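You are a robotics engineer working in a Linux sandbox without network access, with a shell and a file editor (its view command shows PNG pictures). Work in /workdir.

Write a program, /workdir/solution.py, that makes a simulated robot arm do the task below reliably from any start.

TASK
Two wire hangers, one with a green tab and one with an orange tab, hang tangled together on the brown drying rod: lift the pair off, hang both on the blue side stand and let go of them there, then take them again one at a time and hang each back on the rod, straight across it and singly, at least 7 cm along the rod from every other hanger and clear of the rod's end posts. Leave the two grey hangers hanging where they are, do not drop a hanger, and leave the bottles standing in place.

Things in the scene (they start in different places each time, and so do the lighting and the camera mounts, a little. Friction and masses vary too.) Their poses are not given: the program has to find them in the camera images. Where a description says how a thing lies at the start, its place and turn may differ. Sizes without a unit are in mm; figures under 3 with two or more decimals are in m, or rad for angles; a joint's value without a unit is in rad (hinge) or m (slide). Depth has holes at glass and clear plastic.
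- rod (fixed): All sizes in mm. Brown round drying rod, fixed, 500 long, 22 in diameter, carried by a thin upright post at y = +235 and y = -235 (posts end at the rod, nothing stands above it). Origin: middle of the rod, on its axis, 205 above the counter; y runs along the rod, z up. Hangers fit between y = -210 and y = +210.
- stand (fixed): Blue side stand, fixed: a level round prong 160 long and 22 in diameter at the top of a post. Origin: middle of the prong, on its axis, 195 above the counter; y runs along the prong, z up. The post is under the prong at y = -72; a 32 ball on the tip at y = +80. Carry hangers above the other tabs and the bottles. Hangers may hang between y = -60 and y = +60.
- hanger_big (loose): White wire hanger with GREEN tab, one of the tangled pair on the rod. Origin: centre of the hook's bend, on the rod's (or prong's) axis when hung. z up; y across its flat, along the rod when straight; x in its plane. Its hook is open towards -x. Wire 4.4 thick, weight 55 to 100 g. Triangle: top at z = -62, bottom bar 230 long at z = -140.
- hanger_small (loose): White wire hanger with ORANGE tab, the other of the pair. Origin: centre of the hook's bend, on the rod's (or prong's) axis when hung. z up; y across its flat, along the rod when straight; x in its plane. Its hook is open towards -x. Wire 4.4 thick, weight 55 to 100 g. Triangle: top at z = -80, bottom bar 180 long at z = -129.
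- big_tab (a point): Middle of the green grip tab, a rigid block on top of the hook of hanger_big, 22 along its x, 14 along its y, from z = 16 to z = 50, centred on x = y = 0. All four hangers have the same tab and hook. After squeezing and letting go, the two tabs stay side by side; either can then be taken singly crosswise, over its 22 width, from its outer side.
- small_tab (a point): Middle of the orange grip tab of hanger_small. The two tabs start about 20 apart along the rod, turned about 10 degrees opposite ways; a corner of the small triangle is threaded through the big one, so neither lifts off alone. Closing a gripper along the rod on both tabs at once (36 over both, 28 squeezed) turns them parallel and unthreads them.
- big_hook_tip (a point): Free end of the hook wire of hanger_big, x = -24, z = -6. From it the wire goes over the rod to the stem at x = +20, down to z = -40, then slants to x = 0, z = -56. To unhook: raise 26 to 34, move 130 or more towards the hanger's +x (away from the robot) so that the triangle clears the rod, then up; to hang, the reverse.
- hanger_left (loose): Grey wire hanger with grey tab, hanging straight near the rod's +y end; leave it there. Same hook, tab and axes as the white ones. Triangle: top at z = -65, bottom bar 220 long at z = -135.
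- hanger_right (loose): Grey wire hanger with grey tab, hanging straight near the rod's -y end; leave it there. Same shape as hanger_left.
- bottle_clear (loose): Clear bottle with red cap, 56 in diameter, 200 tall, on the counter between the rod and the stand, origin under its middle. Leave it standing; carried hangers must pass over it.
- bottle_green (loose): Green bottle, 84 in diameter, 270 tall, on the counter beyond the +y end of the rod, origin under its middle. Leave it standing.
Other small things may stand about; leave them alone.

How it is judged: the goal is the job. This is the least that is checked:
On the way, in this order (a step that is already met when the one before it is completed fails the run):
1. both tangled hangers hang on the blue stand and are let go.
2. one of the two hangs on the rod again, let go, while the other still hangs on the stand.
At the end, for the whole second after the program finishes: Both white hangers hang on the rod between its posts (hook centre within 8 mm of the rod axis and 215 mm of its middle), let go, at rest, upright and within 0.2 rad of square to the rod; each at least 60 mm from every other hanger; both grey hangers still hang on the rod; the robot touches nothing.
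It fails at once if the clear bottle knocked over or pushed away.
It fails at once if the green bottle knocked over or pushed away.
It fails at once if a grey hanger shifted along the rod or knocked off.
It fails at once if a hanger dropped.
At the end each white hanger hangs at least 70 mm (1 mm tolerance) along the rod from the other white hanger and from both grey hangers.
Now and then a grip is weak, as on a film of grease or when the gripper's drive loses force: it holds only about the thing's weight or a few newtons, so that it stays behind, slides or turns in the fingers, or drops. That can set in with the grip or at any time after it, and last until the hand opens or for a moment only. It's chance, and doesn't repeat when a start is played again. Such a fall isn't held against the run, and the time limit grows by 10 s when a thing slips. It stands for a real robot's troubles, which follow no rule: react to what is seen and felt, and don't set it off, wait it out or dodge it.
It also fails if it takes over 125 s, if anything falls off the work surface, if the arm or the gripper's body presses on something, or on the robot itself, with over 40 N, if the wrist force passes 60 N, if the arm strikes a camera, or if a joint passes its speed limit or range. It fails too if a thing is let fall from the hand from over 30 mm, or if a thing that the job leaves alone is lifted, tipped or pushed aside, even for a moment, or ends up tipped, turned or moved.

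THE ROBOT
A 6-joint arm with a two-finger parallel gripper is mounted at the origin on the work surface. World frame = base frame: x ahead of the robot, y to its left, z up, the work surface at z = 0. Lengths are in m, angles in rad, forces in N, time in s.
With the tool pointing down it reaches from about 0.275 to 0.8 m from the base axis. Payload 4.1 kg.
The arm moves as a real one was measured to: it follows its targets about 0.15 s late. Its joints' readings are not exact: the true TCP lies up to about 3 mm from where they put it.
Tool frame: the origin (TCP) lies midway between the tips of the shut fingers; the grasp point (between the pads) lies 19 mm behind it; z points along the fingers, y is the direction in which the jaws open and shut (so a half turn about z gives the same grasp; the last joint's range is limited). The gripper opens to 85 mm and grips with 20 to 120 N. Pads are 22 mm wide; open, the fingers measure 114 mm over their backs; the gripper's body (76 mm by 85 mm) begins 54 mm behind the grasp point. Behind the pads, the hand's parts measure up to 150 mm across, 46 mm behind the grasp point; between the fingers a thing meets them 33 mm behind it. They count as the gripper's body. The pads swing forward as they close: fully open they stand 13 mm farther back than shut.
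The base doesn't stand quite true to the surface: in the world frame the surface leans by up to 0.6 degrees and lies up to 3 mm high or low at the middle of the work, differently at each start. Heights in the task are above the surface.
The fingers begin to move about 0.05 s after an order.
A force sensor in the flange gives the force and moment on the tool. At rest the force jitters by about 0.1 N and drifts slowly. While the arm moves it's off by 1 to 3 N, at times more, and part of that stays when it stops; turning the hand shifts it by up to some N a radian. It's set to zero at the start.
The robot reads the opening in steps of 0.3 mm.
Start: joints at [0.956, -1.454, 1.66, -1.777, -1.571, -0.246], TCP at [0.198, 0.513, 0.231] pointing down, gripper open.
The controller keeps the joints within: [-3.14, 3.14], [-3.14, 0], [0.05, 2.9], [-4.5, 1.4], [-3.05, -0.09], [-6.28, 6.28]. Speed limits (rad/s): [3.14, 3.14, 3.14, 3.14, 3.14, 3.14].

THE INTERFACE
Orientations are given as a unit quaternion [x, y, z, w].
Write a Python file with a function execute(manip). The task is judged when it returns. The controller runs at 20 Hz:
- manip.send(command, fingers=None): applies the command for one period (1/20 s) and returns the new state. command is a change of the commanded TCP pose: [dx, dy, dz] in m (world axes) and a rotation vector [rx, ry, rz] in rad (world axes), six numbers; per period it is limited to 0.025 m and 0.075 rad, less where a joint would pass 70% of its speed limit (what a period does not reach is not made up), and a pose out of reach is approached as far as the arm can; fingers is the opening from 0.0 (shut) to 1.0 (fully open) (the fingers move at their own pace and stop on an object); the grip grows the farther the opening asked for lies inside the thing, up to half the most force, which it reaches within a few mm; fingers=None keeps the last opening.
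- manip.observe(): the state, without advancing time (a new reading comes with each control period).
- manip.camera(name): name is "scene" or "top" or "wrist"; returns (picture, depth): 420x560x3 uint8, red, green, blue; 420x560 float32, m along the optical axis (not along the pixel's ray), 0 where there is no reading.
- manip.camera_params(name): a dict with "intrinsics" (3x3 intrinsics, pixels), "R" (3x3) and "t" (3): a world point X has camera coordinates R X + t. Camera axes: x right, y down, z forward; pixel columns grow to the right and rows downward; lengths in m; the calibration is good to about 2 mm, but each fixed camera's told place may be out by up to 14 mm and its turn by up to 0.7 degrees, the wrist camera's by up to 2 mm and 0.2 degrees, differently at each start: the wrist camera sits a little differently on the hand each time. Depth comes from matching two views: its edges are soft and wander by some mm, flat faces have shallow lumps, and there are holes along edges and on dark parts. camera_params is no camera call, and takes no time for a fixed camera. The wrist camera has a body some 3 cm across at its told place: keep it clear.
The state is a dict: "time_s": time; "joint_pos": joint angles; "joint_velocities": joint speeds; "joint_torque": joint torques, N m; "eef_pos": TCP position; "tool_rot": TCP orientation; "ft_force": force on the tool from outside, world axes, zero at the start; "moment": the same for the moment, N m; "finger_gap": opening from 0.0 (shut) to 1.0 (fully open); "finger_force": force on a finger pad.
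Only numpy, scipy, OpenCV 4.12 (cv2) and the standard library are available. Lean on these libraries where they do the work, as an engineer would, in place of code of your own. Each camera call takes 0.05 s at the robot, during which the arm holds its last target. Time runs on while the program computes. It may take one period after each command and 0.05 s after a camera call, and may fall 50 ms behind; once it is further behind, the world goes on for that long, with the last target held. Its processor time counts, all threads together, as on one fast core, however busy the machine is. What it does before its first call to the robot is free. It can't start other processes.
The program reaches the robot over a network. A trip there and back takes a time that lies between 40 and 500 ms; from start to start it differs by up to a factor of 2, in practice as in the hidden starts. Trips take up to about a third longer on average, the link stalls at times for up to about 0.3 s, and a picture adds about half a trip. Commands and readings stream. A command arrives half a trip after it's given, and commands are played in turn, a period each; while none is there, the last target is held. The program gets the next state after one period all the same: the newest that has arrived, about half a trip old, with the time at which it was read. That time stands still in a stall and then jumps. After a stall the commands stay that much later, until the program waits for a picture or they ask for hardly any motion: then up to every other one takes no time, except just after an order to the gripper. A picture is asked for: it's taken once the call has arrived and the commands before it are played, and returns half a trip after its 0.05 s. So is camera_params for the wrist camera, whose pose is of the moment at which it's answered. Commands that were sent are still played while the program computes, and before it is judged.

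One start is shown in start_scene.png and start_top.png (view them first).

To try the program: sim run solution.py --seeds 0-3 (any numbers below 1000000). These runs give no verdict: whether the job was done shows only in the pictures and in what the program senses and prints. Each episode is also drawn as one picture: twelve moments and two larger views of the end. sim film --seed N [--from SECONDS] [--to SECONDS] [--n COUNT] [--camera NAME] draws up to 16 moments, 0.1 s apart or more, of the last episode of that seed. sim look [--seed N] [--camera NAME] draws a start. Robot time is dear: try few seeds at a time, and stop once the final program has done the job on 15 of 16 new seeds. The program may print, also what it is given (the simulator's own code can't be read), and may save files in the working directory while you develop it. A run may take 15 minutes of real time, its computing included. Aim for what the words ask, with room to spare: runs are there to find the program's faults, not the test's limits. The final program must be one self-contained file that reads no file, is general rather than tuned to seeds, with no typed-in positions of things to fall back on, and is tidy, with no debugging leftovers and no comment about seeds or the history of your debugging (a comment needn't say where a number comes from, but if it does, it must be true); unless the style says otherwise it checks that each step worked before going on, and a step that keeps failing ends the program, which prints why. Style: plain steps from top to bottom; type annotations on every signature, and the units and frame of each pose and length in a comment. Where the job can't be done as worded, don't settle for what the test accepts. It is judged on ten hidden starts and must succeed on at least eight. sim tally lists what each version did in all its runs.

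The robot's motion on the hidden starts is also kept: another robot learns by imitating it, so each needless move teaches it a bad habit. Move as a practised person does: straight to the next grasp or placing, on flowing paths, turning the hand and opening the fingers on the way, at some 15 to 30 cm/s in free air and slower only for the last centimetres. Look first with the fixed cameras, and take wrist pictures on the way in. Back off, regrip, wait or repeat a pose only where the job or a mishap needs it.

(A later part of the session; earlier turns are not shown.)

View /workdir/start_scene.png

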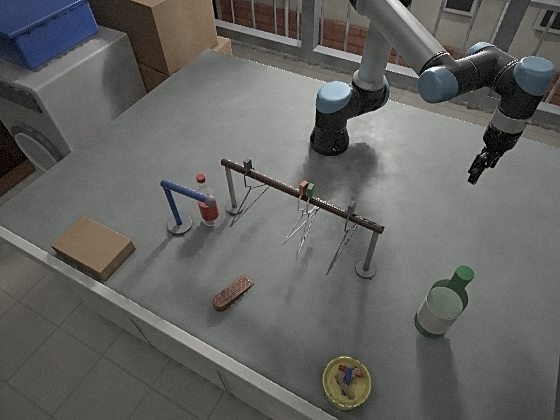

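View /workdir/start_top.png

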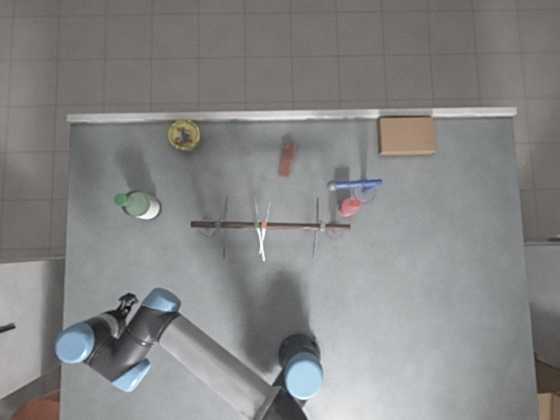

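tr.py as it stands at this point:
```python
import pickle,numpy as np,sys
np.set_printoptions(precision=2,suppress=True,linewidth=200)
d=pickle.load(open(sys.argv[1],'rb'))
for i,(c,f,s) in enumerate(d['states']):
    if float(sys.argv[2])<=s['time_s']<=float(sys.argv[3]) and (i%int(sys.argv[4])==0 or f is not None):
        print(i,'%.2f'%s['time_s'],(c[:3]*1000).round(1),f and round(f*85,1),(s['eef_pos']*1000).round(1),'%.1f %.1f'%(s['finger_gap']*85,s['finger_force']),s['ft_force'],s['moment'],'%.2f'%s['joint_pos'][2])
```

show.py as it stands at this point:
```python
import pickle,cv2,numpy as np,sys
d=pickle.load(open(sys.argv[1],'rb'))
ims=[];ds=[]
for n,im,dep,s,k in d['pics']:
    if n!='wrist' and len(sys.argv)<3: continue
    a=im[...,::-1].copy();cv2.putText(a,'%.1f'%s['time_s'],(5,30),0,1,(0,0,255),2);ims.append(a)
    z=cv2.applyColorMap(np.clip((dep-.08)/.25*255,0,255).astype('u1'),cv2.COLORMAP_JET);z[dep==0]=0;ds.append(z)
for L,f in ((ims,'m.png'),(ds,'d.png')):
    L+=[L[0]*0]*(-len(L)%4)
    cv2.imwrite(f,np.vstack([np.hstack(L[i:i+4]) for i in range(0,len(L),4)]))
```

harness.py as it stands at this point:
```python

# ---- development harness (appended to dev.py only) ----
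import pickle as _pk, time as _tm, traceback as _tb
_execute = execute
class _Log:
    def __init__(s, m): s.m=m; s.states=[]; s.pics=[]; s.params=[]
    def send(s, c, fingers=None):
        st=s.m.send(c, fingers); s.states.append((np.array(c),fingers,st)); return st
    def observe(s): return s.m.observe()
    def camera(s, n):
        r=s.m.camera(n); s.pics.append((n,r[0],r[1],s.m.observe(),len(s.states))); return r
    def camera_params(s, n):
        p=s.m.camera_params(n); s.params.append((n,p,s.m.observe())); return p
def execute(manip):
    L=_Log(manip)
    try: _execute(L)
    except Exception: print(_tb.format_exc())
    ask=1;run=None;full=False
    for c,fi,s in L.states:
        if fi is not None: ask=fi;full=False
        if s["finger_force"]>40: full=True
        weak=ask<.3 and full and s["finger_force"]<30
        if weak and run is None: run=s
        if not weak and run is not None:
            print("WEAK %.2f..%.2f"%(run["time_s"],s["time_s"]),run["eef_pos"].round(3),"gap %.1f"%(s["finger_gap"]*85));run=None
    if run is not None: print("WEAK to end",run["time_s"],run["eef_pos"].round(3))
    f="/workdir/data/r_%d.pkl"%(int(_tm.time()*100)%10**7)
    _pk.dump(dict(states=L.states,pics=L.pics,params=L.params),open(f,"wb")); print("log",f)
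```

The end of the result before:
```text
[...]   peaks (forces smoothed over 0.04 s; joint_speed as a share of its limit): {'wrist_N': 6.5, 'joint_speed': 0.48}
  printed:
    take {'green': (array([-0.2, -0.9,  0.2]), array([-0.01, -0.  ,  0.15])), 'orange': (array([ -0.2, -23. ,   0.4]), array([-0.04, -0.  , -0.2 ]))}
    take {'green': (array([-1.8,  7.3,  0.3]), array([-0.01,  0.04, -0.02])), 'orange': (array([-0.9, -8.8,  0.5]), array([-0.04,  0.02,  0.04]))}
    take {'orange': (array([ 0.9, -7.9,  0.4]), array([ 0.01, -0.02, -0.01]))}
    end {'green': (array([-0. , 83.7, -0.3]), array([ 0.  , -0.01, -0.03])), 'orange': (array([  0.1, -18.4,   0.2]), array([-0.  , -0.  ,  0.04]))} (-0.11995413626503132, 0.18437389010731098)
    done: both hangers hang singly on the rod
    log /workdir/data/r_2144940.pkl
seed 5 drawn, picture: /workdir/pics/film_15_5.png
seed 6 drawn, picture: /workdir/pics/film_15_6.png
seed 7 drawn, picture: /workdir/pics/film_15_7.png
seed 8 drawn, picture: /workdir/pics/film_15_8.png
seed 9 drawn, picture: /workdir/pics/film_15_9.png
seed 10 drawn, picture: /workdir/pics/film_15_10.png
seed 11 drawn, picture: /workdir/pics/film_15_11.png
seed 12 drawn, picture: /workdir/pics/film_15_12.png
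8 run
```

```bash
cd /workdir; python3 tr.py data/r_2141904.pkl 20.2 21 1; grep -h -A40 "seed 6" /tmp/bash_jobs*/*/stdout | grep slide | head -0; sim tally | tail -2; python3 show.py data/r_2141904.pkl
```

View /workdir/m.png

```text
332 20.32 [ 3.6  0.3 10.6] None [ 567.4 -376.5  252. ] 20.7 59.4 [-3.11  1.16 -1.67] [ 0.01  0.08 -0.04] 1.20
333 20.42 [ 0.4  0.  11.2] None [ 583.6 -375.   259. ] 21.7 6.8 [-1.35  0.79 -0.61] [ 0.02 -0.02 -0.03] 1.14
334 20.45 [-2.5 -0.2 11.8] None [ 588.6 -374.6  262. ] 21.7 6.4 [-0.5   1.18  0.54] [ 0.03 -0.13 -0.04] 1.12
335 20.50 [-4.3 -0.4 12.2] None [ 594.  -374.   265.3] 21.7 5.7 [-1.8   0.55  0.64] [ 0.02 -0.09 -0.06] 1.10
336 20.54 [-5.  -0.2 12.2] None [ 596.6 -373.7  267. ] 20.4 62.5 [-2.7  -0.01 -0.21] [ 0.02  0.09 -0.05] 1.09
337 20.59 [-5.   0.8 11.5] None [ 600.1 -373.2  269.4] 20.4 62.6 [-3.58  0.51 -1.9 ] [ 0.02  0.29 -0.05] 1.07
338 20.67 [-4.5  2.8 10.1] None [ 609.3 -372.5  277.5] 20.4 62.6 [-3.55  0.57 -1.91] [ 0.02  0.22 -0.03] 1.02
339 20.72 [-3.8  5.5  8.2] None [ 617.5 -372.   285. ] 20.4 62.6 [-3.23  0.17 -0.84] [ 0.01  0.17 -0.04] 0.97
340 20.76 [-3.1  8.4  6.1] None [ 624.8 -371.4  292. ] 20.4 62.6 [-2.74 -0.18 -0.01] [ 0.02  0.12 -0.03] 0.93
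341 20.81 [-2.5 10.9  4.4] None [ 633.7 -370.6  300.8] 20.4 62.6 [-2.5   0.44 -1.15] [ 0.05  0.07 -0.03] 0.88
342 20.87 [-2.2 12.4  3.3] None [ 643.2 -369.8  311.6] 20.4 62.6 [-1.5  -0.31 -0.39] [ 0.02 -0.01 -0.04] 0.81
343 20.92 [-2.  13.   2.9] None [ 649.4 -369.1  321.2] 20.4 62.6 [-0.98  0.83 -0.56] [ 0.05 -0.05 -0.03] 0.76
344 20.95 [-2.  13.1  2.8] None [ 652.4 -368.7  327.9] 20.4 62.6 [-0.34  1.35 -0.76] [ 0.03 -0.08 -0.03] 0.74
345 21.00 [-2.  13.1  2.8] None [ 654.6 -368.4  338.5] 20.4 62.6 [-1.15  0.43 -1.11] [ 0.04 -0.03 -0.03] 0.71
version 5, dev.py: 8 runs, on seeds 5-12; peak wrist force 11 N, highest fall 0 mm, largest shift of a thing to be left alone 0 mm
The program as it stands hasn't run.
```

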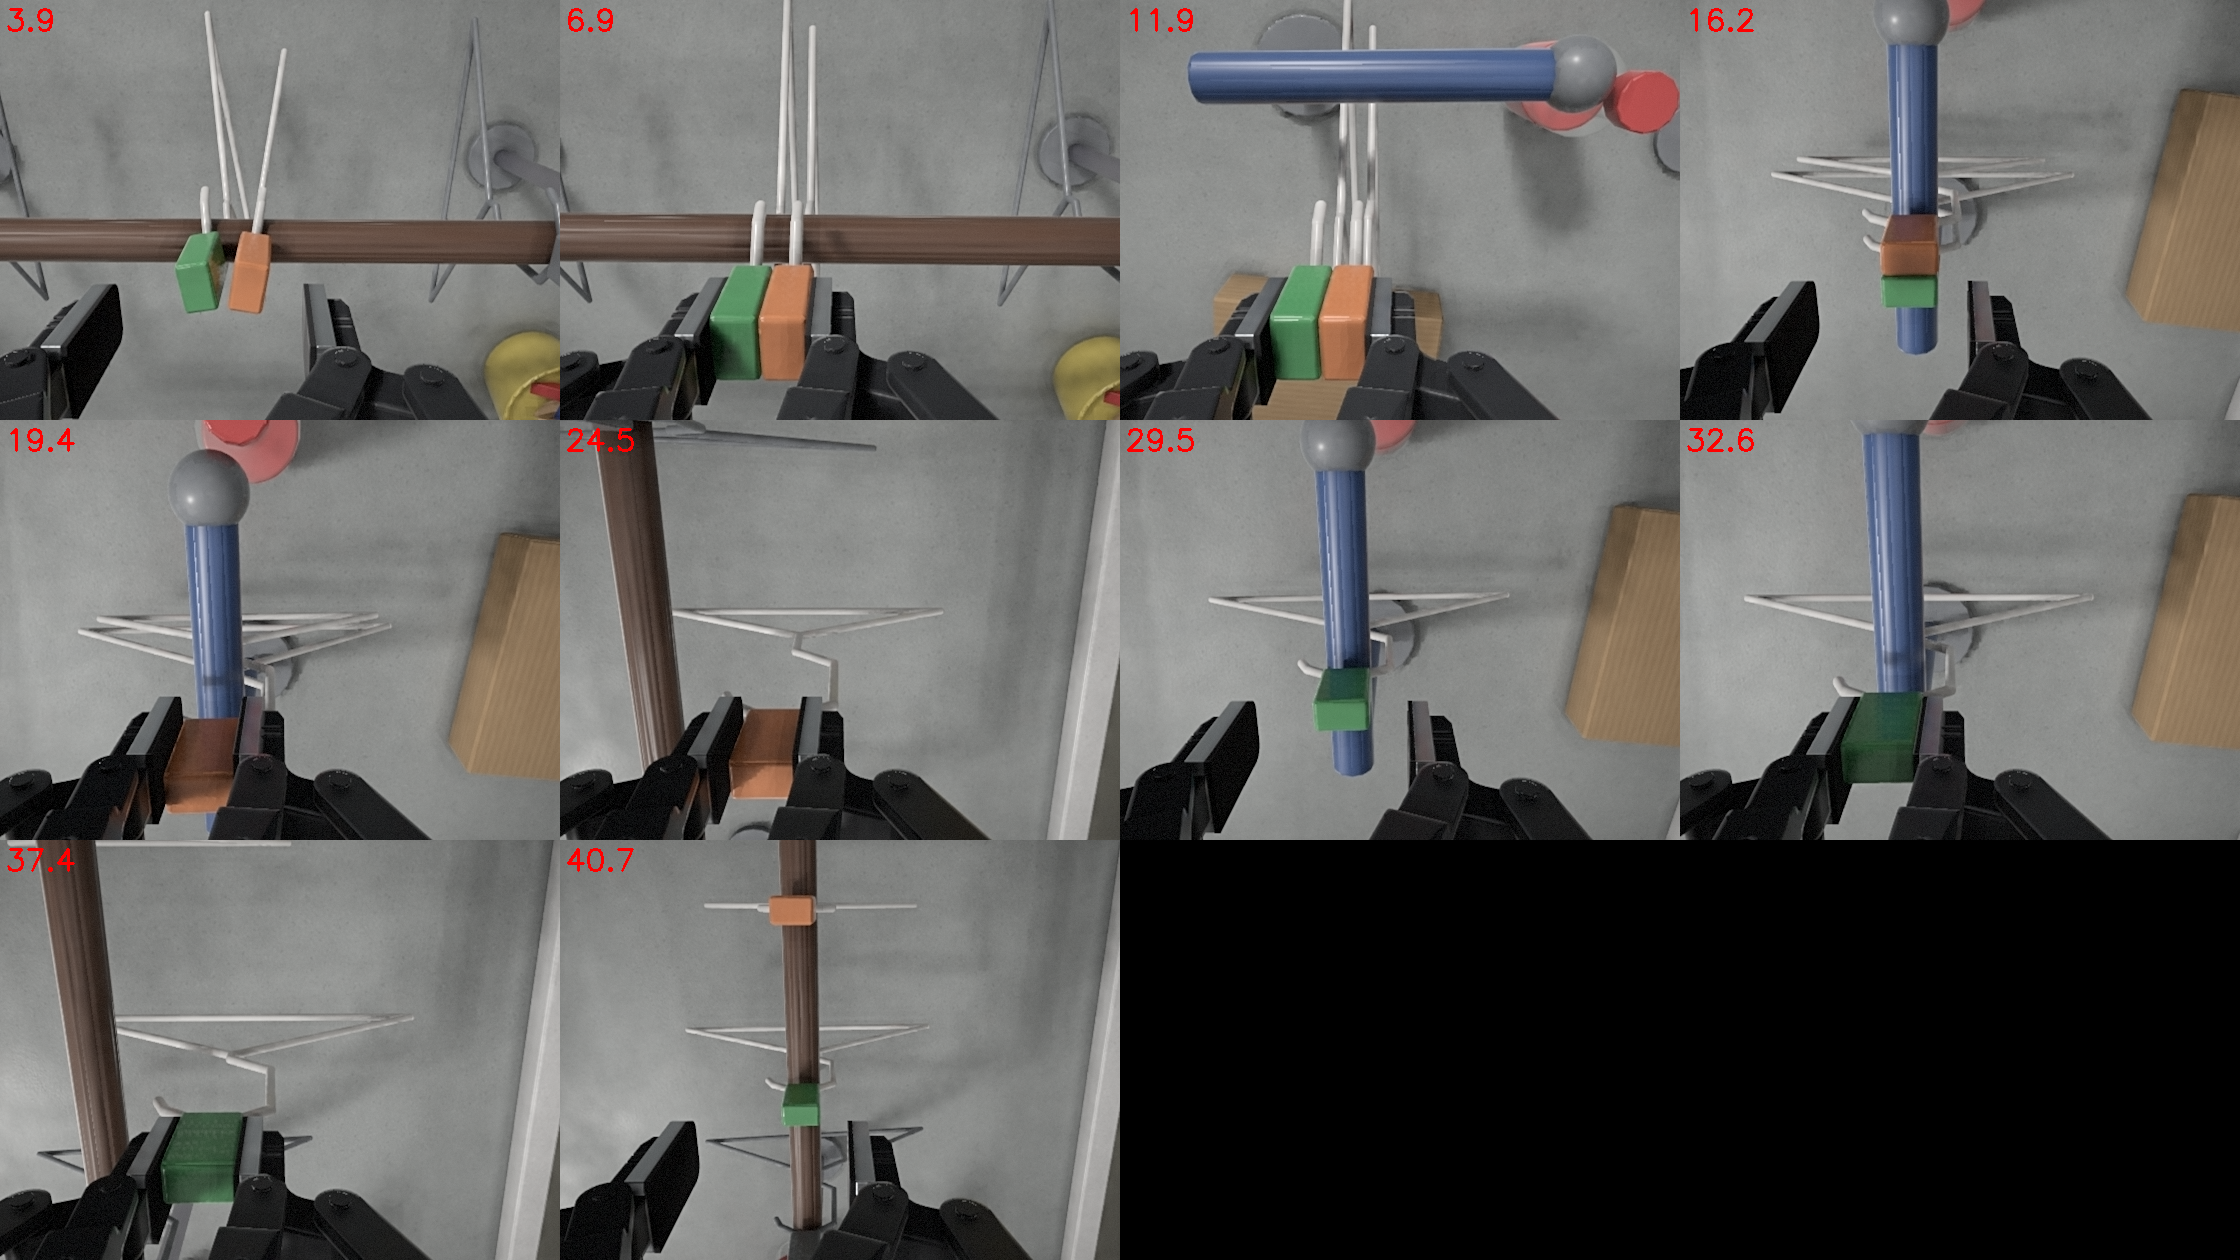

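```bash
cd /workdir; python3 - <<'E'
h=open('harness.py').read()
h=h.replace('''        st=s.m.send(c, fingers);''','''        if fingers is not None and fingers<.3: s.grasps+=1; s.ask=fingers; s.since=None
        if s.since is not None: s.since+=1
        if INJECT and s.grasps==s.inj[0] and s.since is not None:
            if s.since==s.inj[1]: fingers=s.ask+s.inj[2]/85; print("INJECT",s.inj,s.m.observe()["time_s"],s.m.observe()["eef_pos"].round(3))
            if s.since==s.inj[1]+s.inj[3]: fingers=s.ask
        st=s.m.send(c, fingers);''')
h=h.replace("s.params=[]","s.params=[]; s.grasps=0; s.since=None; s.inj=INJECT and INJECT[int(abs(m.camera_params('top')['t'][0])*1e6)%len(INJECT)]")
h=h.replace("        r=s.m.camera(n);","        if s.since is None: s.since=0\n        r=s.m.camera(n);")
open('harness.py','w').write(h)
E
mk(){ (cat solution.py; echo "INJECT=$1"; cat harness.py) > dev.py; }; mk "[(1,25,6,8),(1,45,6,8),(1,60,6,8),(2,20,6,8),(2,40,6,8),(2,55,6,8)]"; sim run dev.py --seeds 13-18 | grep -v -e slide -e take
```

```text
seed 13: ran (27.21 s)
  peaks (forces smoothed over 0.04 s; joint_speed as a share of its limit): {'wrist_N': 12.13, 'joint_speed': 0.46}
  printed:
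    INJECT (2, 40, 6, 8) 21.4917 [ 0.642 -0.264  0.401]
    dropped
    WEAK to end 22.1917 [ 0.641 -0.129  0.445]
    log /workdir/data/r_2149335.pkl
seed 14: ran (14.2 s)
  peaks (forces smoothed over 0.04 s; joint_speed as a share of its limit): {'wrist_N': 4.73, 'joint_speed': 0.51}
  printed:
    INJECT (1, 45, 6, 8) 8.875 [0.662 0.123 0.435]
    dropped
    log /workdir/data/r_2148319.pkl
seed 15: ran (12.88 s)
  peaks (forces smoothed over 0.04 s; joint_speed as a share of its limit): {'wrist_N': 5.21, 'joint_speed': 0.43}
  printed:
    INJECT (1, 25, 6, 8) 8.1417 [0.671 0.018 0.296]
    dropped
    log /workdir/data/r_2148381.pkl
seed 16: ran (25.09 s)
  peaks (forces smoothed over 0.04 s; joint_speed as a share of its limit): {'wrist_N': 6.93, 'joint_speed': 0.46}
  printed:
    INJECT (2, 20, 6, 8) 20.0417 [ 0.527 -0.401  0.257]
    dropped
    WEAK 20.43..20.47 [ 0.6   -0.389  0.312] gap 22.9
    log /workdir/data/r_2149212.pkl
seed 17: ran (23.12 s, 0.05 s of it while the program computed)
  peaks (forces smoothed over 0.04 s; joint_speed as a share of its limit): {'wrist_N': 4.2, 'joint_speed': 0.49}
  printed:
    INJECT (2, 20, 6, 8) 18.525 [ 0.512 -0.366  0.257]
    dropped
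    WEAK 18.88..18.98 [ 0.577 -0.38   0.311] gap 22.9
    log /workdir/data/r_2150125.pkl
seed 18: ran (26.77 s)
  peaks (forces smoothed over 0.04 s; joint_speed as a share of its limit): {'wrist_N': 8.3, 'joint_speed': 0.51}
  printed:
    INJECT (2, 55, 6, 8) 21.7083 [ 0.611 -0.156  0.447]
    dropped
    log /workdir/data/r_2150539.pkl
seed 13 drawn, picture: /workdir/pics/film_21_13.png
seed 14 drawn, picture: /workdir/pics/film_21_14.png
seed 15 drawn, picture: /workdir/pics/film_21_15.png
seed 16 drawn, picture: /workdir/pics/film_21_16.png
seed 17 drawn, picture: /workdir/pics/film_21_17.png
seed 18 drawn, picture: /workdir/pics/film_21_18.png
6 run
```

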